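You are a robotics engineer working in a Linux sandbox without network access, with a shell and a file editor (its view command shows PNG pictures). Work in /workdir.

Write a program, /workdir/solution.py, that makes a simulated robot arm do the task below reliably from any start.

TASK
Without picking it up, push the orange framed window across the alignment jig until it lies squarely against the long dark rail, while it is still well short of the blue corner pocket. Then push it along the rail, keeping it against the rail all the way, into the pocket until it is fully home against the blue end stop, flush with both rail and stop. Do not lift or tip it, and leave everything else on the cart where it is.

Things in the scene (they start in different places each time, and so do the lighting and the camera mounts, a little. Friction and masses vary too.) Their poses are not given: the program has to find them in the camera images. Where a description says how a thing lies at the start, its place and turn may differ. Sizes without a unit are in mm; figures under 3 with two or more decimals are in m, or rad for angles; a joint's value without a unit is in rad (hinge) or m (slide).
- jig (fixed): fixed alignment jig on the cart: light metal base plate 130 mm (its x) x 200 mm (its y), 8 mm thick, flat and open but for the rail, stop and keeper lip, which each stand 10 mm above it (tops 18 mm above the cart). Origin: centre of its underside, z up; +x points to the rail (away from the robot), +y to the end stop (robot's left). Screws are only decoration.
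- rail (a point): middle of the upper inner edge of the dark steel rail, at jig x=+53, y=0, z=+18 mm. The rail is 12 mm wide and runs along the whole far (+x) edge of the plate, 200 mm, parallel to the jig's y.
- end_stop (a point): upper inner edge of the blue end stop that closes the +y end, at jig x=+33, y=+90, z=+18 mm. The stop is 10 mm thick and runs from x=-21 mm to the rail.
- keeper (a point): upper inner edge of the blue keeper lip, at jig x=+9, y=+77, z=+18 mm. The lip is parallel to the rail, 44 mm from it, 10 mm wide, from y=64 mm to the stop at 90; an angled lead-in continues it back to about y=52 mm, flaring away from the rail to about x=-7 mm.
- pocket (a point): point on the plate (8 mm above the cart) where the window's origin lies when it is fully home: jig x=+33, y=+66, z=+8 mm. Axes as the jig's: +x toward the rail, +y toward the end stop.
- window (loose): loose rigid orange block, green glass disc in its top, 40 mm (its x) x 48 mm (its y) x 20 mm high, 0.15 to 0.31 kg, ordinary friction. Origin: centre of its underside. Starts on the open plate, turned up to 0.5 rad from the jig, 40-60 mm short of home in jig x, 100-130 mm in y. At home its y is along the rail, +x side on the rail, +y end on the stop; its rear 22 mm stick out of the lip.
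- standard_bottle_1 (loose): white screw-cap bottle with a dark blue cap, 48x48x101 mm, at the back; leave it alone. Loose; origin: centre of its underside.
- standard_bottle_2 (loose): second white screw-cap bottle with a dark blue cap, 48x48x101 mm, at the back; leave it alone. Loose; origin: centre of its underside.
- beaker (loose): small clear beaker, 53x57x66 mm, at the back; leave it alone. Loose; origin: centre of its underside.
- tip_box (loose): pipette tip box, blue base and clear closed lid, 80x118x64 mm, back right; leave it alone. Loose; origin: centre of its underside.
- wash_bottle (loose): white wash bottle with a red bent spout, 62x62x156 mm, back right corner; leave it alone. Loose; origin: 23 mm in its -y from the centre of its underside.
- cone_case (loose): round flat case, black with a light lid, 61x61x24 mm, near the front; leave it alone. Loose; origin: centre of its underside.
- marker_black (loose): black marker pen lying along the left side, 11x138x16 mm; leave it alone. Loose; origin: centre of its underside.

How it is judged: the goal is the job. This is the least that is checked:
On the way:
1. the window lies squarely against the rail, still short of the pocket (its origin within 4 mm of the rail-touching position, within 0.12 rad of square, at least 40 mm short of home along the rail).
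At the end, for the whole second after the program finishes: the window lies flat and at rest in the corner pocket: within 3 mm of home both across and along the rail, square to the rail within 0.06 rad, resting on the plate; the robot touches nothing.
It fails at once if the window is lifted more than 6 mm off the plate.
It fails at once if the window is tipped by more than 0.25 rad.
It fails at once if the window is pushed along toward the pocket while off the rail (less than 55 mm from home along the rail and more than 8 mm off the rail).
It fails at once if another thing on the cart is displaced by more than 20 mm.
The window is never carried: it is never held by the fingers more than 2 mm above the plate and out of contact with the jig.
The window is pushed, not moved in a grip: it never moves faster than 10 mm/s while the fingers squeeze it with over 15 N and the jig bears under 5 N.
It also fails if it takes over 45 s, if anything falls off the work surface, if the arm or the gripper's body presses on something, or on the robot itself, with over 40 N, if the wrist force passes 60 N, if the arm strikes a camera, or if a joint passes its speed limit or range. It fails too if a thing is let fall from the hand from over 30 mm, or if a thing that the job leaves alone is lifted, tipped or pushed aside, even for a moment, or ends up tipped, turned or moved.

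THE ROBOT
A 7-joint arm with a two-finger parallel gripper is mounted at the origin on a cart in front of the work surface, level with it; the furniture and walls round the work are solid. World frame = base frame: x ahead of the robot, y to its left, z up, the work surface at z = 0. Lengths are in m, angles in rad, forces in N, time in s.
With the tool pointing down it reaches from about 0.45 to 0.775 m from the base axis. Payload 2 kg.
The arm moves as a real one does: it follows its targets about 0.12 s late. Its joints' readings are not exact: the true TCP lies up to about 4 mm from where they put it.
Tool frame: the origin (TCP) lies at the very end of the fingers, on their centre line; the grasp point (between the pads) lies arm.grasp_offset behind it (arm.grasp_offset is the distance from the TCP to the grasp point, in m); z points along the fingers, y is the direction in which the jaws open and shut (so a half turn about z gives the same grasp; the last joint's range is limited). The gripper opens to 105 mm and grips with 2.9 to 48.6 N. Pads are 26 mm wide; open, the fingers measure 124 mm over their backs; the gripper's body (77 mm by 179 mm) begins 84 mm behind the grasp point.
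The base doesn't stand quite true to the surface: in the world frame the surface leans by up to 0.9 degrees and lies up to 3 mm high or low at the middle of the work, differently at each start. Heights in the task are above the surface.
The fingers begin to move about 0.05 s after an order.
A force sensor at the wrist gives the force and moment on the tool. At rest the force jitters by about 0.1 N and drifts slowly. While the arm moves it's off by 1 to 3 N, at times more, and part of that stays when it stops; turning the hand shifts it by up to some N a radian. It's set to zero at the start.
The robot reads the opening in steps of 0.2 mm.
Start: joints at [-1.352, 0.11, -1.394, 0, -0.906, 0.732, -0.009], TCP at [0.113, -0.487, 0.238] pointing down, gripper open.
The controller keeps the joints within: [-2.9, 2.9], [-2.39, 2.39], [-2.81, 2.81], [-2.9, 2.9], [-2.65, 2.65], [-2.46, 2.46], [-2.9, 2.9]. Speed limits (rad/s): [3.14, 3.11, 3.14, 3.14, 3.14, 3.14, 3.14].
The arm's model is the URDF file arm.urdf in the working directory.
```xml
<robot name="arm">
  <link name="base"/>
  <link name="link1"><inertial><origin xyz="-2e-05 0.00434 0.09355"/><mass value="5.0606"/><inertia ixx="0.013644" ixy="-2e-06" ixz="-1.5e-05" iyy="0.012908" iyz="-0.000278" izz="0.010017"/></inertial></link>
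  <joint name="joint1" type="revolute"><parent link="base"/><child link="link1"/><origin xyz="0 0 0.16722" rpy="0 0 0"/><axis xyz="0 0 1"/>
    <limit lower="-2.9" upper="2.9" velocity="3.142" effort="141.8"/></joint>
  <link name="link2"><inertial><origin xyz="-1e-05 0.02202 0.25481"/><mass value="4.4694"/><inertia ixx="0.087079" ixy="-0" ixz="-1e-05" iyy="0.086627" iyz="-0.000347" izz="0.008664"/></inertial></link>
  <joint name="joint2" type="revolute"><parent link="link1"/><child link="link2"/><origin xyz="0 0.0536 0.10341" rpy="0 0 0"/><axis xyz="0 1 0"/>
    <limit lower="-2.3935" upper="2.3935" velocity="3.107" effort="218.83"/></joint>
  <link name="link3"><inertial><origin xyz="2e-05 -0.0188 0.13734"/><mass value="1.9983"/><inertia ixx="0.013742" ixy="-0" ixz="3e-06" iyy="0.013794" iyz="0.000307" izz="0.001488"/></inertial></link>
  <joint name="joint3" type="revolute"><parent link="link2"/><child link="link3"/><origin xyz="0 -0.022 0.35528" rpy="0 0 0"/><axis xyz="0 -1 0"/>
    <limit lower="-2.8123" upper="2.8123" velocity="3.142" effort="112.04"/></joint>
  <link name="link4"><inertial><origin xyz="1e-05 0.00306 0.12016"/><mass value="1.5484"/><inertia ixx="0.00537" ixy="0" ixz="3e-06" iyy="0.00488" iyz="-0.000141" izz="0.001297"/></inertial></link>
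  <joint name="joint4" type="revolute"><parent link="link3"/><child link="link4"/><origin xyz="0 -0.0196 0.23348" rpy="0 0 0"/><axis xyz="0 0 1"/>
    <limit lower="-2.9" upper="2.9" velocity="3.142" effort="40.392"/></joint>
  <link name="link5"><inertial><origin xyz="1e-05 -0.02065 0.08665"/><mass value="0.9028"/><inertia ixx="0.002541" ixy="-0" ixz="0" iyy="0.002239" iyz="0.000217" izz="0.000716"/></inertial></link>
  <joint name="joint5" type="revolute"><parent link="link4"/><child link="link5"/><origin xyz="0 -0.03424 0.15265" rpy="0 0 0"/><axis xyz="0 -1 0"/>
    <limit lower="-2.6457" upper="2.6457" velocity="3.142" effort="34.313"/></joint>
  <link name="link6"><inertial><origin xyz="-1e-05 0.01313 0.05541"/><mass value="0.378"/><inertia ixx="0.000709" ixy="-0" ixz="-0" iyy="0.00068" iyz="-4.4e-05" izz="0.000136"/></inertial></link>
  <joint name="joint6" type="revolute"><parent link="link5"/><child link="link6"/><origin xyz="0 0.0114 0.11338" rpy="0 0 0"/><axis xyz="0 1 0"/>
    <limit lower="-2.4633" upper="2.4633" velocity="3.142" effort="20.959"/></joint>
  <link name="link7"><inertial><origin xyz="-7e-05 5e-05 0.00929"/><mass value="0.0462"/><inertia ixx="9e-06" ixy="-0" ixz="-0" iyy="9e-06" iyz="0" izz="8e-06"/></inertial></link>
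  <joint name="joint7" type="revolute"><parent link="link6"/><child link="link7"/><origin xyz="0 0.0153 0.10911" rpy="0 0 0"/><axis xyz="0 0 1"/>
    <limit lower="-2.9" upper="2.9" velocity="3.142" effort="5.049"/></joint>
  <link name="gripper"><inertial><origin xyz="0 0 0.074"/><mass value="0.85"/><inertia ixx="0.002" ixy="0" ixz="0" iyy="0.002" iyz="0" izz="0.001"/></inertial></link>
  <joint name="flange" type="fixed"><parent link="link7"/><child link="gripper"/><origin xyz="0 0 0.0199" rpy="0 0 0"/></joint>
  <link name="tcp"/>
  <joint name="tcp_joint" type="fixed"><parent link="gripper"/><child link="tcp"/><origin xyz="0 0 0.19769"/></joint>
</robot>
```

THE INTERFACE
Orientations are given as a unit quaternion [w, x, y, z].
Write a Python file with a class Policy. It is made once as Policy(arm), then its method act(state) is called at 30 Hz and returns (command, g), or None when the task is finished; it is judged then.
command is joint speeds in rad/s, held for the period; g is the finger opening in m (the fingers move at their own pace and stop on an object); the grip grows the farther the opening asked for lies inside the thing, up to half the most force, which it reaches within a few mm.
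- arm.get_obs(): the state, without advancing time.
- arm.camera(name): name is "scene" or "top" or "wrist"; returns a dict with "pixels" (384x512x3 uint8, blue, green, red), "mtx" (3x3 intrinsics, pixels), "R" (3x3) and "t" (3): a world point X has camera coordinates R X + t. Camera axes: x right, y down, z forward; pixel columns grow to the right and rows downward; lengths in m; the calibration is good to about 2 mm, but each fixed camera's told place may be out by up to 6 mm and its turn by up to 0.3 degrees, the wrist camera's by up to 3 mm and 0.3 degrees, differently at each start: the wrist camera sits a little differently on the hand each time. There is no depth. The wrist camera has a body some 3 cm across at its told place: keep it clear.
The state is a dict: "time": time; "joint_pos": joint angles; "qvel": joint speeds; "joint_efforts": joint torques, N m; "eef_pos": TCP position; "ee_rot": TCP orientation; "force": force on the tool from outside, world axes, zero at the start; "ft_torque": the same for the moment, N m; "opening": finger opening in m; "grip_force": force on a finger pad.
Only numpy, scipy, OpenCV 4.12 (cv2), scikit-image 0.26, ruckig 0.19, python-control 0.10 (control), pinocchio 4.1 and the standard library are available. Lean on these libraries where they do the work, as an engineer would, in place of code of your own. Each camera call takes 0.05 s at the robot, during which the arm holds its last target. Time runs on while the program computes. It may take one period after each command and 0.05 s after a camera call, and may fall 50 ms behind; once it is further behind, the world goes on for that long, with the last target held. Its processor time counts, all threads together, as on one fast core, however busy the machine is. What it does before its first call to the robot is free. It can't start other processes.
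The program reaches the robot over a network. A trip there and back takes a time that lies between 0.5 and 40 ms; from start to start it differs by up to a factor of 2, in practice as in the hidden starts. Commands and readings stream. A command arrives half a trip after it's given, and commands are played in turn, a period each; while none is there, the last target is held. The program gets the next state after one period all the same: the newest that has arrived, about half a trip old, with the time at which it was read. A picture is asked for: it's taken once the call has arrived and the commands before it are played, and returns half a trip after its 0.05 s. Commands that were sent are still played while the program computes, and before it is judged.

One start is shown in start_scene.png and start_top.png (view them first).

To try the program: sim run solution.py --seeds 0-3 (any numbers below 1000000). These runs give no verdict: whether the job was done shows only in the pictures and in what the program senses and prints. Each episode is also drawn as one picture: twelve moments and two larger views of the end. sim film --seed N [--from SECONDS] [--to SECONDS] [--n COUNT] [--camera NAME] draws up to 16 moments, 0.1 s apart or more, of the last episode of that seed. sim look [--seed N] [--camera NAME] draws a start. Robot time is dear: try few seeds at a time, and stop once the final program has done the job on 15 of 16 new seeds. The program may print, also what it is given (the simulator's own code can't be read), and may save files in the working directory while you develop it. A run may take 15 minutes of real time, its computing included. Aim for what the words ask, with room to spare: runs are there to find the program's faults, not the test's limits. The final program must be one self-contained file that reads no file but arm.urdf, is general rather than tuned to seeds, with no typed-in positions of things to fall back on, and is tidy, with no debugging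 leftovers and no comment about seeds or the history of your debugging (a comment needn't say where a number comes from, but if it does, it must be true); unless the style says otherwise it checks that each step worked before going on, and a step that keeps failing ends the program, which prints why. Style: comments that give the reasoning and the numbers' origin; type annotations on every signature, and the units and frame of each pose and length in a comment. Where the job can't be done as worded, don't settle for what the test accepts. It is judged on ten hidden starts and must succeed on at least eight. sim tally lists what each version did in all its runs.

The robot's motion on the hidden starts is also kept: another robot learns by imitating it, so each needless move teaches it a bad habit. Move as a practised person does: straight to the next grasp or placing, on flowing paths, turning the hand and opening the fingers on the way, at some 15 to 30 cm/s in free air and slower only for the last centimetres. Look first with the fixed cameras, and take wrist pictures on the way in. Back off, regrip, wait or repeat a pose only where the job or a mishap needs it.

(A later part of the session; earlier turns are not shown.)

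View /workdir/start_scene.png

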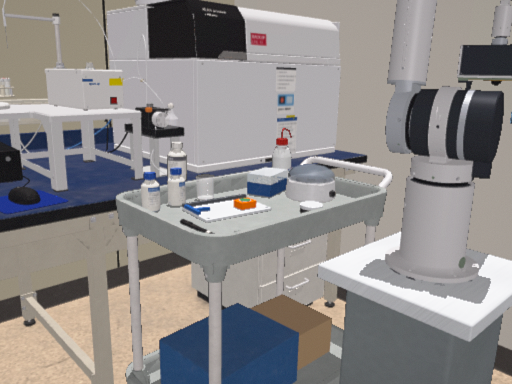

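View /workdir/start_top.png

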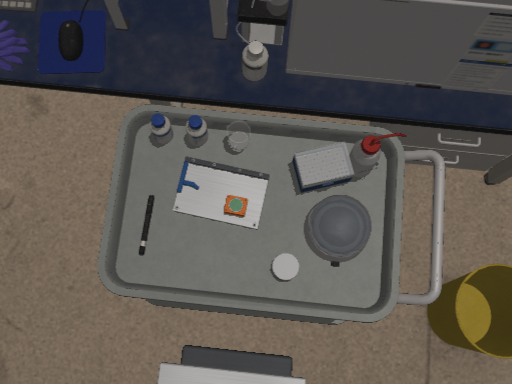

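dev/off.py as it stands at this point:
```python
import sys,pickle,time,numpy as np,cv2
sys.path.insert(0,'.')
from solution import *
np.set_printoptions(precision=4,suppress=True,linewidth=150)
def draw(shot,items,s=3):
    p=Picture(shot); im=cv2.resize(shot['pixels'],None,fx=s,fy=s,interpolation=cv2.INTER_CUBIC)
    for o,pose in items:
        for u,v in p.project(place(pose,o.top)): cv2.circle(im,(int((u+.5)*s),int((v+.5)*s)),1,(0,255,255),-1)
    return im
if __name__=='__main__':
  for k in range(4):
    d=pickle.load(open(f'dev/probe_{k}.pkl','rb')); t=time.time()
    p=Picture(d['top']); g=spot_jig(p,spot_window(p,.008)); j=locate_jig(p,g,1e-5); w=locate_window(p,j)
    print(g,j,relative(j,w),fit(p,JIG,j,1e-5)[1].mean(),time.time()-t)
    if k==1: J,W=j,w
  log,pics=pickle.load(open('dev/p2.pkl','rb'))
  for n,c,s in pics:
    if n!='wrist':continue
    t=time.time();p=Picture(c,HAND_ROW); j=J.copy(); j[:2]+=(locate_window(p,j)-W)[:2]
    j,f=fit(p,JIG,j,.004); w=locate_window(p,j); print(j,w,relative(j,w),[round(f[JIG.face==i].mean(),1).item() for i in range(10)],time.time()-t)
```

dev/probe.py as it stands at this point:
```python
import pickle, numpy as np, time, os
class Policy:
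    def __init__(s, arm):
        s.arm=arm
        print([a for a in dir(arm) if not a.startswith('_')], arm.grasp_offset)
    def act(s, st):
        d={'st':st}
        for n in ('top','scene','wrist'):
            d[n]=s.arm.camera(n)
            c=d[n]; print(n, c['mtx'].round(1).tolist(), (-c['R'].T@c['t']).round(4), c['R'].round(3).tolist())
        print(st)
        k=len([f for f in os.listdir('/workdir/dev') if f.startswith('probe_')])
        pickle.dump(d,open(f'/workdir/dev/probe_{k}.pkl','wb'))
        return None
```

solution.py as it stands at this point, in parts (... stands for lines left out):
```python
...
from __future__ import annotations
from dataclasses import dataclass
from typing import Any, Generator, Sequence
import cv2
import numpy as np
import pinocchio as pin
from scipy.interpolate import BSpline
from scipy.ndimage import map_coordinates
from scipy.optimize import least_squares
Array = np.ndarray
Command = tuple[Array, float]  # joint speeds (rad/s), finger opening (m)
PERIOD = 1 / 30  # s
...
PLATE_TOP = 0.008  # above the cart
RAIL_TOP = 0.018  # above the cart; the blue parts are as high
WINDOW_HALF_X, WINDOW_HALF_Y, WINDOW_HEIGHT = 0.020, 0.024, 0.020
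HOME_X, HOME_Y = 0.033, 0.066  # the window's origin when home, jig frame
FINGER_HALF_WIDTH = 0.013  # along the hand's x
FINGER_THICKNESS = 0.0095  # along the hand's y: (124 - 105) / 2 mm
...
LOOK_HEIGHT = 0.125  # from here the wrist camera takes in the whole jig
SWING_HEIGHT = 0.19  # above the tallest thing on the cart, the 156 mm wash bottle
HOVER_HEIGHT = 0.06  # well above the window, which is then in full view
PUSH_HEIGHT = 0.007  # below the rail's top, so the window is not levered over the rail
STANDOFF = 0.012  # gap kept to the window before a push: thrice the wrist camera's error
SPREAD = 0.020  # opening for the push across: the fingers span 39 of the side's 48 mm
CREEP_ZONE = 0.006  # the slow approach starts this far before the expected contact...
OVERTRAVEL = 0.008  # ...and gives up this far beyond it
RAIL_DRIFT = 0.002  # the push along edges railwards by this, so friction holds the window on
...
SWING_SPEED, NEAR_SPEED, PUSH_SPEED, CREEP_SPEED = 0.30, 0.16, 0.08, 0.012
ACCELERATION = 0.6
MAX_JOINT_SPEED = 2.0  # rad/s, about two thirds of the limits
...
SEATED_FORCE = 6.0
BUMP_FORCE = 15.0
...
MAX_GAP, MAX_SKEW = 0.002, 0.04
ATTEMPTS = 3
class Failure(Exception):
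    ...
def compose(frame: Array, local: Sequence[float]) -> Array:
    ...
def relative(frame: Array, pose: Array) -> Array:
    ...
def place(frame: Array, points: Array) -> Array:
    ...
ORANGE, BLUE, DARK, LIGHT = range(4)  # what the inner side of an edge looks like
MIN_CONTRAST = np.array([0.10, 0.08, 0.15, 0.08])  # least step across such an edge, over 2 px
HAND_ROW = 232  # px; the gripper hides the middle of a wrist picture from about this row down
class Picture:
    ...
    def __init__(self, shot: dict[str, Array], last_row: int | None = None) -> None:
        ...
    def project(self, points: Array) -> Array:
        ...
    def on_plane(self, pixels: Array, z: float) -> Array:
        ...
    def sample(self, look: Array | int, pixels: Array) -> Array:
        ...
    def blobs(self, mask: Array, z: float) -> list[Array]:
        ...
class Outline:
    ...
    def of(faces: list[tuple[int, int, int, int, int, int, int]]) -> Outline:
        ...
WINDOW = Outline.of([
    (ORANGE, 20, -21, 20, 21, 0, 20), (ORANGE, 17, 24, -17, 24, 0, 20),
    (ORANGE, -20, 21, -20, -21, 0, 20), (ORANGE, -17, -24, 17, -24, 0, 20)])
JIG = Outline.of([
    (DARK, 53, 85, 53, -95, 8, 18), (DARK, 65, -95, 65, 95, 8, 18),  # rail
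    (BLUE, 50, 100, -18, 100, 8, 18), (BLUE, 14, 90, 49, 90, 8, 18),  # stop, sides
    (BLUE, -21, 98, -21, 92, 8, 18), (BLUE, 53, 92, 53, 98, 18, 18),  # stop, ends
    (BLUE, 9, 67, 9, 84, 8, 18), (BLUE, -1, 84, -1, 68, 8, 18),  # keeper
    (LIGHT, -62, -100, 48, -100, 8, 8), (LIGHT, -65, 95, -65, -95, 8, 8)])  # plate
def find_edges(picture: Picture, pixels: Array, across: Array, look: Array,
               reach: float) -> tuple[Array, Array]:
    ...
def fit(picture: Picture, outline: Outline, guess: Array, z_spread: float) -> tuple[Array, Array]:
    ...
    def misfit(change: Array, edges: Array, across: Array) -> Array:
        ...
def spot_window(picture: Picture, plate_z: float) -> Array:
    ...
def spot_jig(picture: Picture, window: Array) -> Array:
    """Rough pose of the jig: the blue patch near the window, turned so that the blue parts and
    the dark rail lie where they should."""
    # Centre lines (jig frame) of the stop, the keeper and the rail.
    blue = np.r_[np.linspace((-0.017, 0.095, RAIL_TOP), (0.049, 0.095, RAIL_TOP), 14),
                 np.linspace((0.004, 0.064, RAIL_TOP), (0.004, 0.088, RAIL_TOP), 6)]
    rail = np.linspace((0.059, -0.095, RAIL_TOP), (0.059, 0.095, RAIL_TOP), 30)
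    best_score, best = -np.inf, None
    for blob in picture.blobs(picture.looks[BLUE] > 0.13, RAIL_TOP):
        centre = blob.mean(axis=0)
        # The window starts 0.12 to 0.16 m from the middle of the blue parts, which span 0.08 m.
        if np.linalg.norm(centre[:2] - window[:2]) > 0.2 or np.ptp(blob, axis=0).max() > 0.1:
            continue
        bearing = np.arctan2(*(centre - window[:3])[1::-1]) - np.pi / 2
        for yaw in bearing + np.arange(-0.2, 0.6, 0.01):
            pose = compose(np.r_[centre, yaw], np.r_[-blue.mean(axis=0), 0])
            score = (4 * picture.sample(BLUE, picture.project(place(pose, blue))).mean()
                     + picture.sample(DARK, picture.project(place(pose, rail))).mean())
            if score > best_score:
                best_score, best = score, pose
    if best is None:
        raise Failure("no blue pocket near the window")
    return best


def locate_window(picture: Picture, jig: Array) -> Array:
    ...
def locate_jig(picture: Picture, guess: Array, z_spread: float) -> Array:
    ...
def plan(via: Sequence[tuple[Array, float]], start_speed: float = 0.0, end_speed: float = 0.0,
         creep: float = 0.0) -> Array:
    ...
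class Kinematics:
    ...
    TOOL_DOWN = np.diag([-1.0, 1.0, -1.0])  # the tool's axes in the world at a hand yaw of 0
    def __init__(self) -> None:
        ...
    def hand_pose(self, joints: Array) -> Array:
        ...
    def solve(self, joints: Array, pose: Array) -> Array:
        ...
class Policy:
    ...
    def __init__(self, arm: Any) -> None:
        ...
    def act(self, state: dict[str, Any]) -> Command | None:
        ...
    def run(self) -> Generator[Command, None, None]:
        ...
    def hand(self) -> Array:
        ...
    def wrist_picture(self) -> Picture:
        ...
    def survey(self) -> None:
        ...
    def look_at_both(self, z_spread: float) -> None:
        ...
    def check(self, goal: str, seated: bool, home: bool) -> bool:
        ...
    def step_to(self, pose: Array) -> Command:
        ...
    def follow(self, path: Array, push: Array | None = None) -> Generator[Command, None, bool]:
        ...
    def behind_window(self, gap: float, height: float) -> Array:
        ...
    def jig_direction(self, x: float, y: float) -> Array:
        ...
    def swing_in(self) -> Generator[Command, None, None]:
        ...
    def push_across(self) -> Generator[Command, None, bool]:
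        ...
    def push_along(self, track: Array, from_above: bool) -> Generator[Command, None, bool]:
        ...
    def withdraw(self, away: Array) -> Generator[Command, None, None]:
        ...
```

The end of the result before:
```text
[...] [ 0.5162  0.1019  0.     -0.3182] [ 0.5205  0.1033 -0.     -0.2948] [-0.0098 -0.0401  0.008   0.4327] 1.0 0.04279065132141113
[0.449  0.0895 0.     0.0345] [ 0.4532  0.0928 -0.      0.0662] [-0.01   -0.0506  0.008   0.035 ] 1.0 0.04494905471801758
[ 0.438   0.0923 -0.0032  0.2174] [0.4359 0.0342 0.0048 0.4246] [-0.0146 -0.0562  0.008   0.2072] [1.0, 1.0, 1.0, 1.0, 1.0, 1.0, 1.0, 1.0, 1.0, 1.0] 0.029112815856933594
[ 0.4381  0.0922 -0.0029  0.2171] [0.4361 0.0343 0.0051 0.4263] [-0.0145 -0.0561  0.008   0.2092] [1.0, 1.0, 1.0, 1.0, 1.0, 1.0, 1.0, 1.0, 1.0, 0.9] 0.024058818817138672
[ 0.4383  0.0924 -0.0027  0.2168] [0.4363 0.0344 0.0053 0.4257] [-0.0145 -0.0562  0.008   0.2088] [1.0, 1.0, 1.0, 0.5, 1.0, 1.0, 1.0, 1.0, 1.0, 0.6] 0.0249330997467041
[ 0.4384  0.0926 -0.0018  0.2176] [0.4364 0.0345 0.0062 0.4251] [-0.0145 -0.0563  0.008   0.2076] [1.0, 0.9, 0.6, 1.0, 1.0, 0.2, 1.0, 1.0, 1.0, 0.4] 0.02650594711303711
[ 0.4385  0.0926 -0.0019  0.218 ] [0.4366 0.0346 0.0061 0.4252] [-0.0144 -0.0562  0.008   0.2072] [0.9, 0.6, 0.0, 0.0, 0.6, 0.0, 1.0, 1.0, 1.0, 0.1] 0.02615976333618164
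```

```bash
cd /workdir; python - <<'E'
s=open('solution.py').read()
s=s.replace("""                 np.linspace((0.004, 0.064, RAIL_TOP), (0.004, 0.088, RAIL_TOP), 6)]""","""                 np.linspace((0.004, 0.066, RAIL_TOP), (0.004, 0.086, RAIL_TOP), 5),
                 np.linspace((-0.002, 0.054, RAIL_TOP), (0.002, 0.062, RAIL_TOP), 3)]""").replace("of the stop, the keeper and the rail.","of the stop, the keeper and its lead-in; and of the rail.")
open('solution.py','w').write(s)
E
python dev/off.py | head -4
cat > dev/tail.py <<'E'

import pickle as _pk, os as _os
_Base=Policy
class _Arm:
    def __init__(s,a,o): s.a=a;s.o=o
    def camera(s,n):
        c=s.a.camera(n); s.o.pics.append((n,c,s.o.state)); return c
class Policy(_Base):
    def __init__(s,arm):
        s.pics=[];s.log=[];s.raw=arm; super().__init__(_Arm(arm,s))
    def act(s,st):
        r=super().act(st); s.log.append((st,s.target.copy(),s.jig.copy(),s.window.copy()))
        if SPY and r is not None and s.target[2]<.03 and len(s.log)%8==0: s.pics.append(('spy',s.raw.camera('wrist'),st))
        if r is None:
            k=len([f for f in _os.listdir('/workdir/dev') if f.startswith('log_')])
            _pk.dump((s.log,s.pics),open(f'/workdir/dev/log_{k}.pkl','wb')); print('log',k)
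        return r
E
cat > dev/go.sh <<'E'
(cat solution.py; echo "SPY=${2:-0}"; cat dev/tail.py) > dev/logged.py; sim run dev/logged.py --seeds $1
E
cat > dev/pl.py <<'E'
import sys,pickle,numpy as np
sys.path.insert(0,'.')
from solution import *
np.set_printoptions(precision=1,suppress=True,linewidth=170)
log,pics=pickle.load(open(f'dev/log_{sys.argv[1]}.pkl','rb')); K=Kinematics()
J=[l[2] for l in log][-3]
for st,tg,j,w in log[::int(sys.argv[2])]:
    if st['time']<float(sys.argv[3]):continue
    h=relative(J,K.hand_pose(st['joint_pos']));t=relative(J,tg)
    print(f"{st['time']:.2f}",1000*t,1000*h,pin.rpy.rpyToMatrix(0,0,-J[3])@st['force'],round(st['opening']*1000))
E
sh dev/go.sh 2; python dev/pl.py 0 1 2.5
```

```text
[0.5106 0.0816 0.     0.0067] [ 0.5147  0.0815 -0.      0.0506] [-0.0248 -0.0523  0.008  -0.1388] 1.0 0.056191444396972656
[0.4338 0.0979 0.     0.1659] [ 0.4383  0.098  -0.      0.2131] [-0.0148 -0.0558  0.008   0.2128] 1.0 0.05492258071899414
[ 0.5178  0.1053  0.     -0.3282] [ 0.5205  0.1033 -0.     -0.2948] [-0.0098 -0.0401  0.008   0.4327] 1.0 0.06405472755432129
[0.4493 0.0933 0.     0.0245] [ 0.4532  0.0928 -0.      0.0661] [-0.01   -0.0506  0.008   0.0351] 1.0 0.060469627380371094
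seed 2: ran (12.36 s)
  peaks (forces smoothed over 0.04 s; joint_speed as a share of its limit): {'wrist_N': 10.96, 'joint_speed': 0.23}
  printed:
    Window is NOT on the rail: 2.1 mm from the rail, 115.2 mm from the stop, skew -0.001 rad, contact felt
    Window is NOT on the rail: 2.1 mm from the rail, 115.2 mm from the stop, skew -0.001 rad, contact felt
    Window is NOT on the rail: 2.0 mm from the rail, 115.2 mm from the stop, skew -0.002 rad, contact felt
    Stopped: the window does not come to lie against the rail
    log 0
seed 2 drawn, picture: /workdir/pics/film_6_2.png
1 run
2.52 [-45.2 -58.6 171.9 -10.1] [-45.8 -77.5 190.  -53.3] [-0.3  0.5  1. ] 20
2.55 [-45.2 -55.7 167.   -3.2] [-46.2 -71.9 187.  -40. ] [-1.2  0.6  0.9] 20
2.58 [-45.2 -53.3 161.6   2.5] [-46.  -67.  183.9 -28.3] [-0.3  1.3  0.7] 20
2.62 [-45.2 -51.5 155.9   6.9] [-45.7 -62.8 180.4 -18.2] [-0.3  1.3  0.7] 20
2.65 [-45.2 -50.2 149.6   9.9] [-45.4 -59.2 176.4  -9.8] [-0.2  1.1 -0. ] 20
2.68 [-45.2 -49.5 143.7  11.5] [-44.9 -56.1 171.7  -2.8] [-1.1  0.7  0.2] 20
2.72 [-45.2 -49.3 138.1  11.9] [-44.6 -53.7 166.2   2.8] [-0.4  1.6 -0.7] 20
2.75 [-45.3 -49.3 132.8  12.1] [-44.4 -51.9 160.2   7. ] [-0.   1.7 -0.9] 20
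2.84 [-45.4 -49.4 127.6  12.5] [-46.  -49.5 143.8  12.1] [-0.4  0.8 -2.1] 20
2.88 [-45.7 -49.4 122.3  13.1] [-46.8 -49.4 140.   12.4] [-1.1  0.9 -0.6] 20
2.91 [-46.  -49.5 117.   13.9] [-46.4 -49.4 136.7  12.4] [-1.   1.1 -0.3] 20
2.94 [-46.4 -49.6 111.7  15. ] [-45.3 -49.4 133.2  12.4] [0.  0.7 0.5] 20
2.98 [-46.8 -49.8 106.4  16.2] [-44.6 -49.4 129.   12.4] [ 0.5 -0.1  0.9] 20
3.01 [-47.4 -49.9 101.2  17.6] [-44.4 -49.4 124.2  12.3] [-0.2  0.1  0.7] 20
3.04 [-48.  -50.1  95.9  19.3] [-44.7 -49.4 119.   12.7] [ 0.8 -0.4  0.7] 20
3.08 [-48.7 -50.2  90.7  21. ] [-45.4 -49.4 113.5  14.2] [-0.2  0.4 -0.1] 20
3.11 [-49.4 -50.4  85.4  22.9] [-46.2 -49.4 108.   15.9] [0.3 0.9 0. ] 20
3.14 [-50.2 -50.6  80.2  25. ] [-46.9 -49.4 102.5  17.8] [-0.2 -0.4  0.5] 20
3.17 [-50.9 -50.9  75.   27.1] [-47.7 -49.4  97.   19.9] [ 0.1 -0.2  0.2] 20
3.21 [-51.7 -51.1  69.8  29.1] [-48.4 -49.4  91.7  22.2] [-0.4 -0.5  0. ] 20
3.24 [-52.4 -51.2  64.6  31. ] [-49.1 -49.5  86.4  24.6] [ 0.1 -0.7 -0.4] 20
3.27 [-53.  -51.4  59.5  32.7] [-49.8 -49.5  81.1  27.1] [ 0.   0.4 -0.9] 20
3.31 [-53.6 -51.6  54.4  34.2] [-50.5 -49.5  75.9  29.6] [ 0.4 -0.8  0.4] 20
3.34 [-54.1 -51.7  49.5  35.6] [-51.3 -49.5  70.7  32.1] [ 0.9 -0.2  1. ] 20
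3.38 [-54.5 -51.8  44.7  36.7] [-51.9 -49.5  65.6  34.3] [-0.7  0.4  1. ] 20
3.41 [-54.8 -51.9  40.1  37.5] [-52.6 -49.7  60.5  36. ] [-0.4  0.8  0.5] 20
3.44 [-55.  -51.9  35.7  38. ] [-53.2 -49.9  55.4  37.3] [-0.4  0.9  0.8] 20
3.48 [-55.1 -52.   31.6  38.2] [-53.7 -50.2  50.5  38.2] [-1.   0.6 -0.3] 20
3.51 [-55.  -52.   27.8  38.2] [-54.1 -50.5  45.7  38.9] [0.6 0.8 0.8] 20
3.54 [-54.7 -52.   24.2  38.2] [-54.5 -50.8  41.1  39.2] [1.3 0.8 0.1] 20
3.58 [-54.2 -51.9  21.   38.2] [-54.7 -51.   36.7  39.3] [0.5 0.6 0.4] 20
3.61 [-53.3 -51.9  18.3  38.2] [-54.9 -51.2  32.5  39.3] [-0.5  0.1  0.1] 20
3.64 [-52.2 -51.9  16.5  38.2] [-54.8 -51.4  28.6  39.1] [-0.5 -0.6  0.5] 20
3.67 [-50.9 -51.8  15.4  38.2] [-54.6 -51.5  25.1  39. ] [-0.8 -0.8  0.3] 20
3.71 [-49.4 -51.7  15.   38.2] [-54.1 -51.6  22.   38.8] [-0.3 -0.1 -0.1] 20
3.74 [-47.4 -51.7  15.   38. ] [-53.4 -51.6  19.3  38.7] [-0.2 -0.2 -0.2] 20
3.77 [-44.8 -51.6  15.   37.1] [-52.9 -51.6  17.   38.6] [-0.4  1.1  0.1] 20
3.81 [-42.2 -51.4  15.   35.6] [-52.9 -51.6  14.9  38.6] [-0.2  1.2  0.2] 20
3.84 [-39.5 -51.3  15.   33.6] [-52.9 -51.6  13.3  38.6] [-1.3  0.5  0.1] 20
3.88 [-36.9 -51.2  15.   31.2] [-51.5 -51.6  12.6  38.6] [-1.3  0.8  0.1] 20
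3.91 [-34.2 -51.1  15.   28.4] [-48.6 -51.6  12.5  38.2] [-0.9  1.2  0.6] 20
3.94 [-31.6 -50.9  15.   25.4] [-44.7 -51.6  12.9  36.1] [1.  0.9 0.2] 20
3.98 [-29.  -50.8  15.   22.5] [-40.9 -51.6  13.5  33.8] [0.2 1.  0. ] 20
4.01 [-26.3 -50.7  15.   19.6] [-38.  -51.6  14.   31. ] [ 0.2  0.9 -0.7] 20
4.04 [-23.7 -50.6  15.   16.7] [-34.9 -51.6  14.4  28. ] [ 0.7 -0.3 -1. ] 20
4.08 [-21.  -50.4  15.   13.7] [-31.8 -51.6  14.7  24.9] [ 0.4 -0.1 -1. ] 20
4.11 [-18.4 -50.3  15.   10.8] [-28.9 -51.6  14.8  21.7] [-0.8  0.2 -0.3] 20
4.14 [-15.7 -50.2  15.    7.9] [-26.2 -51.5  15.   18.5] [-1.2  0.5 -0.3] 20
4.17 [-13.1 -50.1  15.    5.3] [-23.5 -51.5  15.   15.3] [-2.1  0.8 -0.2] 20
4.21 [-10.5 -50.   15.    3. ] [-20.9 -51.5  15.1  12.1] [-0.9  0.9 -0.2] 20
4.24 [ -8.3 -50.   15.    1.4] [-18.2 -51.5  15.1   8.9] [-0.5  0.2 -0.4] 20
4.28 [ -6.8 -49.9  15.    0.6] [-15.6 -51.5  15.2   5.9] [-0.2  0.6 -0.1] 20
4.31 [ -6.  -49.9  15.    0.3] [-12.9 -51.5  15.2   3.3] [-0.2  0.3 -0.4] 20
4.34 [ -5.6 -49.9  15.    0.2] [-10.4 -51.5  15.3   1.1] [ 0.1  0.4 -0.4] 20
4.38 [ -5.2 -49.9  15.    0.1] [ -8.2 -51.5  15.3  -0.5] [-0.9  0.3 -0.3] 20
4.41 [ -4.8 -49.9  15.    0. ] [ -6.5 -51.5  15.3  -1.6] [-0.6  0.3 -0.4] 20
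4.44 [ -4.4 -49.9  15.    0. ] [ -5.4 -51.5  15.3  -2.3] [-0.1  0.4 -0.1] 20
4.47 [ -4.  -49.9  15.    0. ] [ -4.8 -51.5  15.3  -2.8] [-0.7  0.8  0.3] 20
4.51 [ -3.6 -49.9  15.    0. ] [ -4.6 -51.5  15.3  -3.1] [-0.8  0.7 -0.1] 20
4.54 [ -3.2 -49.9  15.    0. ] [ -4.3 -51.4  15.3  -3.1] [-0.8  0.1 -0.2] 20
4.58 [ -2.8 -49.9  15.   -0. ] [ -4.1 -51.2  15.4  -2.8] [-0.5  0.4 -0.2] 20
4.61 [ -2.4 -49.9  15.   -0. ] [ -3.7 -51.   15.4  -2.4] [-0.5 -0.1  0. ] 20
4.64 [ -2.  -49.9  15.   -0. ] [ -3.3 -50.8  15.5  -2. ] [-0.5  0.1  0. ] 20
4.67 [ -1.6 -49.9  15.    0. ] [ -2.8 -50.6  15.6  -1.6] [-0.6  0.2 -0. ] 20
4.71 [ -1.2 -49.9  15.   -0. ] [ -2.4 -50.5  15.6  -1.3] [-0.6 -0.1  0. ] 20
4.74 [ -0.8 -49.9  15.    0. ] [ -1.9 -50.3  15.6  -1. ] [-0.3  0.1 -0.2] 20
4.78 [ -0.4 -49.9  15.    0. ] [ -1.5 -50.2  15.6  -0.8] [-0.1  0.2 -0.5] 20
4.81 [ -0.  -49.9  15.   -0. ] [ -1.1 -50.1  15.6  -0.6] [-0.3  0.5 -0.3] 20
4.84 [  0.4 -49.9  15.    0. ] [ -0.7 -50.1  15.6  -0.4] [-0.5  0.7  0.1] 20
4.88 [  0.8 -49.9  15.    0. ] [ -0.3 -50.   15.6  -0.3] [-0.4  0.1  0.3] 20
4.91 [  1.2 -49.9  15.    0. ] [  0.1 -50.   15.6  -0.2] [-0.7  0.1  0.1] 20
4.94 [  1.6 -49.9  15.   -0. ] [  0.5 -50.   15.6  -0.2] [-0.7  0.2  0.3] 20
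4.97 [  2.  -49.9  15.    0. ] [  0.9 -49.9  15.6  -0.1] [-1.   0.1  0.1] 20
5.01 [  2.4 -49.9  15.   -0. ] [  1.3 -49.9  15.6  -0.1] [-0.8  0.1  0.2] 20
5.04 [  2.8 -49.9  15.   -0. ] [  1.5 -49.9  15.6  -0.1] [-2.4  0.5  1.7] 20
5.08 [  3.2 -49.9  15.   -0. ] [  1.5 -49.9  15.6  -0.1] [-2.8  0.4  2.6] 20
5.11 [  3.5 -49.9  15.   -0. ] [  1.5 -49.9  15.5  -0.1] [-3.9  0.1  3.5] 20
5.14 [  3.9 -49.9  15.   -0. ] [  1.5 -49.9  15.5  -0.1] [-5.2  0.4  5. ] 20
5.17 [  4.3 -49.9  15.    0. ] [  1.5 -49.9  15.5  -0.1] [-6.4  0.5  6. ] 20
5.21 [  1.5 -49.9  15.4  -0.1] [  1.5 -49.9  15.4  -0.1] [-7.3  0.3  7. ] 20
5.24 [  1.2 -49.9  15.4  -0.1] [  1.5 -49.9  15.4  -0.1] [-8.2  0.5  8.4] 20
5.33 [  0.2 -49.9  15.5  -0.1] [  1.5 -49.9  15.4  -0.1] [-7.9  0.5  7.3] 20
5.36 [ -1.3 -49.9  15.8  -0.1] [  1.5 -49.9  15.4  -0.1] [-7.9  0.6  7.3] 20
5.39 [ -3.2 -49.9  16.7  -0.1] [  1.5 -49.9  15.4  -0.1] [-7.9  0.6  7. ] 20
5.42 [ -4.6 -49.9  18.1  -0.1] [  1.5 -49.9  15.4  -0.1] [-5.2  0.9  0.8] 20
5.46 [ -5.7 -49.9  20.   -0.1] [  1.5 -49.9  15.6  -0.1] [-0.9  0.2 -0.9] 20
5.49 [ -6.3 -49.9  22.8  -0.1] [  1.4 -49.9  16.   -0.1] [-0.2  0.5 -0.5] 20
5.53 [ -6.5 -49.9  25.8  -0.1] [  1.1 -49.9  16.9  -0.1] [-0.8  0.4 -0.4] 20
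5.56 [ -6.9 -49.9  28.8  -0.1] [  0.3 -49.9  18.4  -0.1] [-0.7  1.  -0.2] 20
5.59 [ -7.9 -49.9  32.3  -0.1] [ -0.7 -49.9  20.4  -0.1] [-1.   1.4 -0.1] 20
5.62 [ -9.4 -49.9  36.4  -0.1] [ -1.5 -49.9  22.9  -0.1] [-0.5  0.6 -0.2] 20
5.66 [-11.4 -49.9  40.9  -0.1] [ -2.1 -49.9  25.9  -0.4] [ 0.1  0.3 -0.8] 20
5.69 [-13.7 -49.9  45.6  -0.1] [ -3.4 -49.9  29.   -0.4] [ 0.8  0.4 -0.9] 20
5.72 [-16.1 -49.9  50.2  -0.1] [ -5.  -49.9  32.6  -0.4] [ 0.6 -0.2  0.1] 20
5.76 [-18.5 -49.9  54.5  -0.1] [ -6.7 -50.   36.7  -0.4] [ 0.9 -0.6  0.1] 20
5.79 [-20.6 -49.9  58.1  -0.1] [ -8.5 -50.   41.2  -0.4] [ 0.5  0.8 -0.6] 20
5.83 [-22.3 -49.9  61.1  -0.1] [-10.4 -50.   45.8  -0.5] [ 0.2  0.6 -0.3] 20
5.86 [-23.8 -49.9  63.6  -0.1] [-12.3 -50.   50.5  -0.5] [-0.7 -1.1  0.3] 20
5.89 [-25.  -49.9  65.5  -0.1] [-14.3 -50.   54.8  -0.5] [ 0.4 -1.   0.5] 20
5.92 [-25.8 -49.9  66.9  -0.1] [-16.1 -50.   58.8  -0.6] [-0.7 -0.7  0.8] 20
5.96 [-26.2 -49.9  67.5  -0.1] [-17.9 -50.   62.2  -0.6] [-1.   0.9 -0. ] 20
5.99 [-26.5 -49.9  68.   -0.1] [-19.5 -50.   64.9  -0.6] [-0.2  0.5  0.1] 20
6.03 [-26.5 -49.9  67.6  -0.1] [-21.  -50.   66.9  -0.6] [-0.4  0.6  1. ] 20
6.11 [-26.5 -49.9  66.7  -0.1] [-23.5 -49.8  69.1  -0. ] [-0.3  0.4  0.3] 20
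6.14 [-26.4 -49.9  65.1  -0.1] [-24.1 -49.7  69.2   0.2] [-0.4  0.4  0.2] 20
6.17 [-26.1 -49.9  62.8  -0.1] [-24.5 -49.7  68.9   0.3] [0.  0.6 0. ] 20
6.21 [-25.4 -49.9  59.9  -0.1] [-24.9 -49.7  68.6   0.3] [0.1 0.5 0. ] 20
6.24 [-24.2 -49.8  56.9  -0.1] [-25.5 -49.7  68.2   0.3] [-0.1  0.1  0.5] 20
6.28 [-22.6 -49.8  54.5  -0.2] [-26.5 -49.7  67.2   0.3] [ 0.  -0.7  0.5] 20
6.31 [-20.5 -49.7  52.7  -0.2] [-27.2 -49.7  65.4   0.2] [-0.7  0.7  0.4] 20
6.34 [-18.4 -49.7  51.2  -0.2] [-26.6 -49.7  63.    0.2] [-0.5  1.2  0.2] 20
6.38 [-16.6 -49.6  49.4  -0.3] [-25.3 -49.7  60.3   0.1] [-0.2  1.   0.1] 20
6.41 [-15.  -49.6  46.8  -0.3] [-24.1 -49.7  57.1   0. ] [-0.1  0.1  0. ] 20
6.44 [-13.8 -49.6  43.3  -0.3] [-23.6 -49.7  53.7  -0.1] [0.7 0.9 0.3] 20
6.47 [-13.  -49.5  39.1  -0.3] [-23.2 -49.7  50.4  -0.2] [0.1 1.  0.4] 20
6.51 [-12.6 -49.5  34.7  -0.4] [-22.  -49.7  47.4  -0.3] [-0.4  0.1  0.2] 20
6.54 [-12.5 -49.5  30.6  -0.4] [-20.1 -49.6  44.5  -0.4] [ 0.9 -0.1  0.2] 20
6.58 [-12.4 -49.5  26.9  -0.4] [-17.8 -49.6  41.4  -0.5] [ 0.8  0.1 -0.6] 20
6.61 [-12.  -49.5  23.5  -0.4] [-15.9 -49.6  38.1  -0.5] [-0.3 -0.4 -1.2] 20
6.64 [-11.4 -49.5  20.3  -0.4] [-14.  -49.6  34.9  -0.6] [-1.1 -0.2 -0.9] 20
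6.67 [-10.5 -49.5  17.8  -0.4] [-12.1 -49.6  32.   -0.6] [-0.5  0.1 -0.9] 20
6.71 [ -9.3 -49.5  16.2  -0.4] [-10.4 -49.6  29.1  -0.6] [ 1.4  0.6 -0.6] 20
6.74 [ -7.9 -49.5  15.3  -0.4] [ -9.2 -49.6  26.1  -0.6] [ 1.4  0.4 -0.3] 20
6.78 [ -6.6 -49.5  15.   -0.4] [ -8.6 -49.5  23.2  -0.6] [ 0.6  1.  -0.5] 20
6.81 [ -5.8 -49.5  15.   -0.4] [ -8.3 -49.5  20.5  -0.6] [1.2 0.8 0.4] 20
6.84 [ -5.4 -49.5  15.   -0.4] [ -8.1 -49.5  18.2  -0.6] [0.9 0.4 0.3] 20
6.88 [ -5.  -49.5  15.   -0.4] [ -8.3 -49.5  16.2  -0.6] [0.5 0.1 0.9] 20
6.91 [ -4.6 -49.5  15.   -0.4] [ -8.6 -49.5  14.6  -0.6] [-0.4  0.5  0.4] 20
6.94 [ -4.2 -49.5  15.   -0.4] [ -9.  -49.6  13.5  -0.6] [-0.1  0.5 -0.1] 20
6.97 [ -3.8 -49.5  15.   -0.4] [ -8.8 -49.6  13.1  -0.6] [-0.6  0.2 -0.4] 20
7.01 [ -3.5 -49.5  15.   -0.3] [ -8.2 -49.5  13.1  -0.6] [-0.1  0.3 -0.1] 20
7.04 [ -3.1 -49.5  15.   -0.3] [ -7.1 -49.5  13.5  -0.6] [-0.2  0.8 -0. ] 20
7.08 [ -2.7 -49.5  15.   -0.3] [ -5.9 -49.5  14.   -0.6] [ 0.1  0.4 -0.1] 20
7.11 [ -2.3 -49.5  15.   -0.3] [ -4.7 -49.5  14.5  -0.6] [0.3 0.4 0.6] 20
7.14 [ -1.9 -49.5  15.   -0.3] [ -3.6 -49.5  14.8  -0.6] [0.9 0.2 0.6] 20
7.17 [ -1.5 -49.5  15.   -0.3] [ -2.7 -49.5  15.1  -0.6] [0.3 0.4 0.2] 20
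7.21 [ -1.1 -49.5  15.   -0.3] [ -1.9 -49.5  15.3  -0.6] [0.  0.5 0.3] 20
7.24 [ -0.7 -49.5  15.   -0.3] [ -1.3 -49.5  15.4  -0.6] [-0.1  0.1  0.3] 20
7.28 [ -0.3 -49.5  15.   -0.3] [ -0.7 -49.5  15.4  -0.6] [-0.2 -0.1  0.7] 20
7.31 [  0.1 -49.5  15.   -0.1] [ -0.2 -49.5  15.4  -0.6] [-0.   0.3  0.3] 20
7.34 [  0.4 -49.5  15.   -0. ] [  0.1 -49.5  15.4  -0.6] [-0.6  0.5 -0. ] 20
7.38 [  0.8 -49.5  15.    0. ] [  0.3 -49.5  15.4  -0.6] [-0.4  0.5  0.2] 20
7.41 [  1.2 -49.5  15.    0. ] [  0.6 -49.5  15.4  -0.6] [-0.3  0.3 -0. ] 20
7.44 [  1.6 -49.5  15.   -0. ] [  0.9 -49.5  15.4  -0.6] [-0.2  0.2  0.1] 20
7.47 [  2.  -49.5  15.    0. ] [  1.2 -49.5  15.4  -0.6] [-0.2  0.2  0.1] 20
7.51 [  2.4 -49.5  15.   -0. ] [  1.5 -49.5  15.4  -0.6] [-0.4  0.4  0.1] 20
7.54 [  2.8 -49.5  15.    0. ] [  1.5 -49.5  15.4  -0.6] [-1.6  0.4  1.3] 20
7.58 [  3.2 -49.5  15.   -0. ] [  1.5 -49.5  15.4  -0.6] [-2.5  0.3  2.5] 20
7.61 [  3.6 -49.5  15.   -0. ] [  1.5 -49.5  15.4  -0.6] [-3.5  0.4  3.8] 20
7.64 [  4.  -49.5  15.   -0. ] [  1.5 -49.5  15.4  -0.6] [-4.8  0.3  4.7] 20
7.67 [  4.3 -49.5  15.   -0. ] [  1.5 -49.5  15.4  -0.6] [-6.1  0.3  6.1] 20
7.71 [  1.5 -49.5  15.3  -0.6] [  1.5 -49.5  15.3  -0.6] [-7.4  0.4  7.2] 20
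7.74 [  1.2 -49.5  15.3  -0.6] [  1.5 -49.5  15.3  -0.6] [-8.2  0.4  8.1] 20
7.83 [  0.2 -49.5  15.4  -0.6] [  1.5 -49.5  15.3  -0.6] [-7.8  0.3  7. ] 20
7.87 [ -1.3 -49.5  15.7  -0.6] [  1.5 -49.5  15.3  -0.6] [-7.9  0.5  7. ] 20
7.90 [ -3.2 -49.5  16.6  -0.6] [  1.5 -49.5  15.3  -0.6] [-7.9  0.4  6.7] 20
7.93 [ -4.6 -49.5  18.   -0.6] [  1.5 -49.5  15.3  -0.6] [-5.3  0.4  1.2] 20
7.97 [ -5.7 -49.5  20.   -0.6] [  1.5 -49.5  15.5  -0.6] [-0.8  0.2 -0.7] 20
8.00 [ -6.3 -49.5  22.7  -0.6] [  1.4 -49.5  15.9  -0.6] [0.2 0.4 0. ] 20
8.03 [ -6.5 -49.5  25.7  -0.6] [  1.  -49.5  16.8  -0.6] [-0.2  0.6 -0.2] 20
8.07 [ -6.9 -49.5  28.7  -0.6] [  0.2 -49.5  18.3  -0.6] [-0.4  0.8  0.3] 20
8.10 [ -7.9 -49.5  32.3  -0.6] [ -0.9 -49.5  20.2  -0.6] [0.3 0.2 0.8] 20
8.13 [ -9.4 -49.5  36.3  -0.6] [ -1.6 -49.5  22.8  -0.6] [-0.3  0.4  0.1] 20
8.17 [-11.4 -49.5  40.9  -0.6] [ -2.3 -49.5  25.7  -0.6] [ 0.6 -0.5  0. ] 20
8.20 [-13.7 -49.5  45.6  -0.6] [ -3.5 -49.5  28.9  -0.6] [ 0.2 -0.1 -0. ] 20
8.23 [-16.2 -49.5  50.2  -0.6] [ -5.2 -49.5  32.5  -0.6] [ 0.1  0.3 -0.3] 20
8.27 [-18.5 -49.5  54.4  -0.6] [ -6.8 -49.5  36.6  -0.6] [-0.2  0.5 -0.8] 20
8.30 [-20.6 -49.5  58.1  -0.6] [ -8.6 -49.6  41.1  -0.6] [-0.1  0.8 -0.1] 20
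8.33 [-22.3 -49.5  61.1  -0.6] [-10.5 -49.6  45.8  -0.6] [0.2 0.5 0.5] 20
8.37 [-23.8 -49.5  63.6  -0.6] [-12.4 -49.6  50.4  -0.6] [-0.4  0.2  0.2] 20
8.40 [-25.  -49.5  65.5  -0.6] [-14.4 -49.6  54.8  -0.6] [0.5 0.4 0.2] 20
8.43 [-25.8 -49.5  66.9  -0.6] [-16.2 -49.6  58.8  -0.6] [ 0.5 -0.3 -0. ] 20
8.47 [-26.2 -49.5  67.5  -0.6] [-17.9 -49.5  62.1  -0.4] [ 0.9 -0.7  0.5] 20
8.50 [-26.5 -49.5  68.   -0.6] [-19.6 -49.4  64.8  -0.1] [ 0.  -0.5  0.3] 20
8.53 [-26.5 -49.5  67.6  -0.6] [-21.1 -49.3  66.8   0.2] [0.5 0.6 0.6] 20
8.62 [-26.5 -49.5  66.7  -0.6] [-23.6 -49.2  69.1   0.3] [-0.3  0.2 -0.2] 20
8.65 [-26.4 -49.5  65.1  -0.6] [-24.1 -49.2  69.2   0.1] [-0.   0.1  0.2] 20
8.68 [-26.1 -49.5  62.8  -0.6] [-24.5 -49.2  68.9   0.1] [ 0.1  0.4 -0.1] 20
8.72 [-25.4 -49.5  59.9  -0.5] [-24.9 -49.2  68.6   0.1] [ 0.3  0.3 -0.3] 20
8.75 [-24.2 -49.5  56.9  -0.5] [-25.5 -49.2  68.2   0. ] [ 0.5  0.3 -0. ] 20
8.78 [-22.6 -49.5  54.5  -0.4] [-26.5 -49.3  67.2   0. ] [0.  0.  0.5] 20
8.82 [-20.5 -49.5  52.7  -0.3] [-27.2 -49.3  65.4   0. ] [-0.7 -0.2  0.7] 20
8.85 [-18.4 -49.5  51.2  -0.2] [-26.6 -49.3  63.    0. ] [-1.   0.2  0.7] 20
8.88 [-16.6 -49.5  49.4  -0.2] [-25.3 -49.2  60.3   0. ] [-0.4  0.4  0.4] 20
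8.92 [-15.  -49.5  46.7  -0.1] [-24.1 -49.2  57.1   0. ] [ 0.   0.6 -0.1] 20
8.95 [-13.8 -49.5  43.3  -0. ] [-23.6 -49.2  53.7   0. ] [-0.7  0.3 -0.3] 20
8.98 [-13.  -49.5  39.   -0. ] [-23.2 -49.2  50.3   0. ] [-1.   0.1  0. ] 20
9.02 [-12.6 -49.5  34.7   0. ] [-22.  -49.2  47.4   0. ] [-1.4  0.3  0. ] 20
9.05 [-12.5 -49.5  30.6   0. ] [-20.1 -49.2  44.5   0. ] [-0.4 -0.2  0.6] 20
9.08 [-12.4 -49.5  26.9   0. ] [-17.8 -49.2  41.4   0. ] [ 0.3 -0.1  0. ] 20
9.12 [-12.1 -49.5  23.4   0. ] [-15.9 -49.2  38.    0. ] [0. 0. 0.] 20
9.15 [-11.4 -49.5  20.3   0. ] [-14.  -49.1  34.9   0. ] [ 0.6 -0.6 -0.5] 20
9.18 [-10.5 -49.5  17.8   0. ] [-12.2 -49.1  31.9   0. ] [ 0.7  0.5 -1. ] 20
9.22 [ -9.3 -49.5  16.1   0. ] [-10.4 -49.1  29.1   0. ] [ 0.9  0.3 -1.1] 20
9.25 [ -8.  -49.5  15.3   0. ] [ -9.2 -49.1  26.1   0. ] [ 0.6  0.9 -0. ] 20
9.28 [ -6.6 -49.5  15.    0. ] [ -8.6 -49.1  23.1   0. ] [ 0.2 -0.1 -0.2] 20
9.32 [ -5.9 -49.5  15.    0. ] [ -8.3 -49.1  20.5   0. ] [-0.2  0.1 -0.2] 20
9.35 [ -5.5 -49.5  15.    0. ] [ -8.1 -49.1  18.2   0. ] [0.8 0.6 0.5] 20
9.38 [ -5.1 -49.5  15.    0. ] [ -8.3 -49.1  16.1   0. ] [0.  0.3 0.2] 20
9.42 [ -4.7 -49.5  15.    0. ] [ -8.7 -49.1  14.6  -0. ] [-0.3  0.6 -0.1] 20
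9.45 [ -4.3 -49.5  15.    0. ] [ -9.  -49.1  13.5   0. ] [-0.1  0.4 -0.3] 20
9.48 [ -3.9 -49.5  15.    0. ] [ -8.9 -49.1  13.1   0. ] [-0.5  0.4 -0.4] 20
9.52 [ -3.5 -49.5  15.    0. ] [ -8.2 -49.1  13.1   0. ] [-0.6 -0.1 -0.5] 20
9.55 [ -3.1 -49.5  15.    0. ] [ -7.1 -49.1  13.5   0.4] [ 0.2  0.2 -0.4] 20
9.58 [ -2.7 -49.5  15.    0. ] [ -5.9 -49.1  14.    0.4] [ 0.2 -0.1 -0.3] 20
9.62 [ -2.3 -49.5  15.    0. ] [ -4.7 -49.1  14.5   0.5] [-0.2  0.1 -0.2] 20
9.65 [ -1.9 -49.5  15.    0. ] [ -3.6 -49.1  14.8   0.6] [ 0.5 -0.2  0.4] 20
9.68 [ -1.5 -49.5  15.    0. ] [ -2.7 -49.   15.1   0.6] [ 0.3  0.  -0. ] 20
9.72 [ -1.1 -49.5  15.    0. ] [ -2.  -49.   15.3   0.7] [0.3 0.1 0.3] 20
9.75 [ -0.7 -49.5  15.    0. ] [ -1.3 -49.   15.4   0.7] [ 0.2  0.1 -0.1] 20
9.78 [ -0.3 -49.5  15.    0. ] [ -0.7 -49.   15.4   0.8] [-0.4  0.1 -0.1] 20
9.82 [  0.1 -49.5  15.    0. ] [ -0.2 -49.   15.4   0.8] [-0.1  0.1 -0.3] 20
9.85 [  0.4 -49.5  15.   -0. ] [  0.  -49.   15.4   0.8] [-0.1  0.4  0. ] 20
9.88 [  0.8 -49.5  15.    0. ] [  0.3 -49.   15.4   0.9] [-0.2  0.4 -0.2] 20
9.92 [  1.2 -49.5  15.    0. ] [  0.6 -49.   15.4   0.9] [-0.3  0.1 -0.1] 20
9.95 [  1.6 -49.5  15.   -0. ] [  0.9 -49.   15.4   0.9] [-0.2  0.2 -0.2] 20
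9.98 [  2.  -49.5  15.    0. ] [  1.2 -49.   15.4   0.9] [-0.3  0.3  0.1] 20
10.02 [  2.4 -49.5  15.   -0. ] [  1.5 -49.   15.4   0.9] [-0.9  0.5  0.4] 20
10.05 [  2.8 -49.5  15.    0. ] [  1.5 -49.   15.4   0.9] [-1.5  0.3  1.5] 20
10.08 [  3.2 -49.5  15.   -0. ] [  1.5 -49.   15.4   0.9] [-2.6  0.3  2.6] 20
10.12 [  3.6 -49.5  15.   -0. ] [  1.5 -49.   15.4   0.9] [-3.6  0.2  3.4] 20
10.15 [  4.  -49.5  15.   -0. ] [  1.5 -49.   15.4   0.9] [-4.9  0.3  4.8] 20
10.18 [  1.5 -49.   15.4   0.8] [  1.5 -49.   15.4   0.8] [-6.3  0.1  6.4] 20
10.22 [  1.2 -49.   15.4   0.8] [  1.5 -49.   15.4   0.9] [-7.3  0.2  7.8] 20
10.30 [  0.2 -49.   15.5   0.8] [  1.5 -49.   15.4   0.9] [-6.9  0.1  6.1] 20
10.33 [ -1.3 -49.   15.8   0.8] [  1.5 -49.   15.4   0.9] [-7.   0.2  6.2] 20
10.37 [ -3.2 -49.   16.6   0.8] [  1.5 -49.   15.4   0.9] [-7.   0.2  6.3] 20
10.40 [ -4.6 -49.   18.    0.8] [  1.5 -49.   15.4   0.9] [-6.2  0.2  2.4] 20
10.43 [ -5.7 -49.   20.    0.8] [  1.4 -49.   15.5   0.9] [-0.6  0.3 -0.6] 20
10.47 [ -6.3 -49.   22.7   0.8] [  1.4 -49.   16.    0.9] [-0.   0.4 -0.6] 20
10.50 [ -6.5 -49.   25.8   0.8] [  1.1 -49.   16.9   0.9] [-0.1  0.4 -0.2] 20
10.53 [ -6.9 -49.   28.8   0.8] [  0.2 -49.   18.3   0.9] [ 0.2  0.8 -0.9] 20
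10.57 [ -7.9 -49.   32.3   0.8] [ -0.9 -49.   20.3   0.9] [-0.3  0.5 -1. ] 20
10.60 [ -9.4 -49.   36.4   0.8] [ -1.7 -49.   22.8   0.9] [-0.3  0.5 -0.6] 20
10.63 [-11.4 -49.   40.9   0.8] [ -2.3 -49.   25.7   0.9] [ 0.6  0.3 -1.2] 20
10.67 [-13.7 -49.   45.6   0.8] [ -3.6 -49.1  28.9   0.9] [ 0.6  0.5 -1.3] 20
10.70 [-16.1 -49.   50.2   0.8] [ -5.2 -49.1  32.5   0.9] [ 0.7  1.8 -0.5] 20
10.73 [-18.5 -49.   54.4   0.8] [ -6.8 -49.1  36.6   0.9] [ 0.1  0.4 -0.4] 20
10.77 [-20.5 -49.   58.1   0.8] [ -8.6 -49.1  41.1   0.9] [ 0.6  0.6 -0.5] 20
10.80 [-22.3 -49.   61.1   0.8] [-10.5 -49.1  45.8   0.9] [-0.3  0.   0.3] 20
10.83 [-23.8 -49.   63.6   0.8] [-12.4 -49.1  50.4   0.9] [-0.5 -0.7  0.6] 20
10.87 [-25.  -49.   65.5   0.8] [-14.4 -49.1  54.8   0.9] [-0.3 -0.2  0.8] 20
10.90 [-25.8 -49.   66.9   0.8] [-16.2 -49.2  58.7   0.9] [-0.3  0.2  1.6] 20
10.93 [-26.2 -49.   67.5   0.8] [-18.  -49.2  62.1   0.9] [-0.3  0.2  1. ] 20
10.97 [-26.5 -49.   68.    0.8] [-19.6 -49.2  64.8   0.9] [-0.2  0.8  0.5] 20
11.00 [-26.5 -49.   68.    0.8] [-21.1 -49.2  66.8   0.9] [-0.3  0.3  0.5] 20
```

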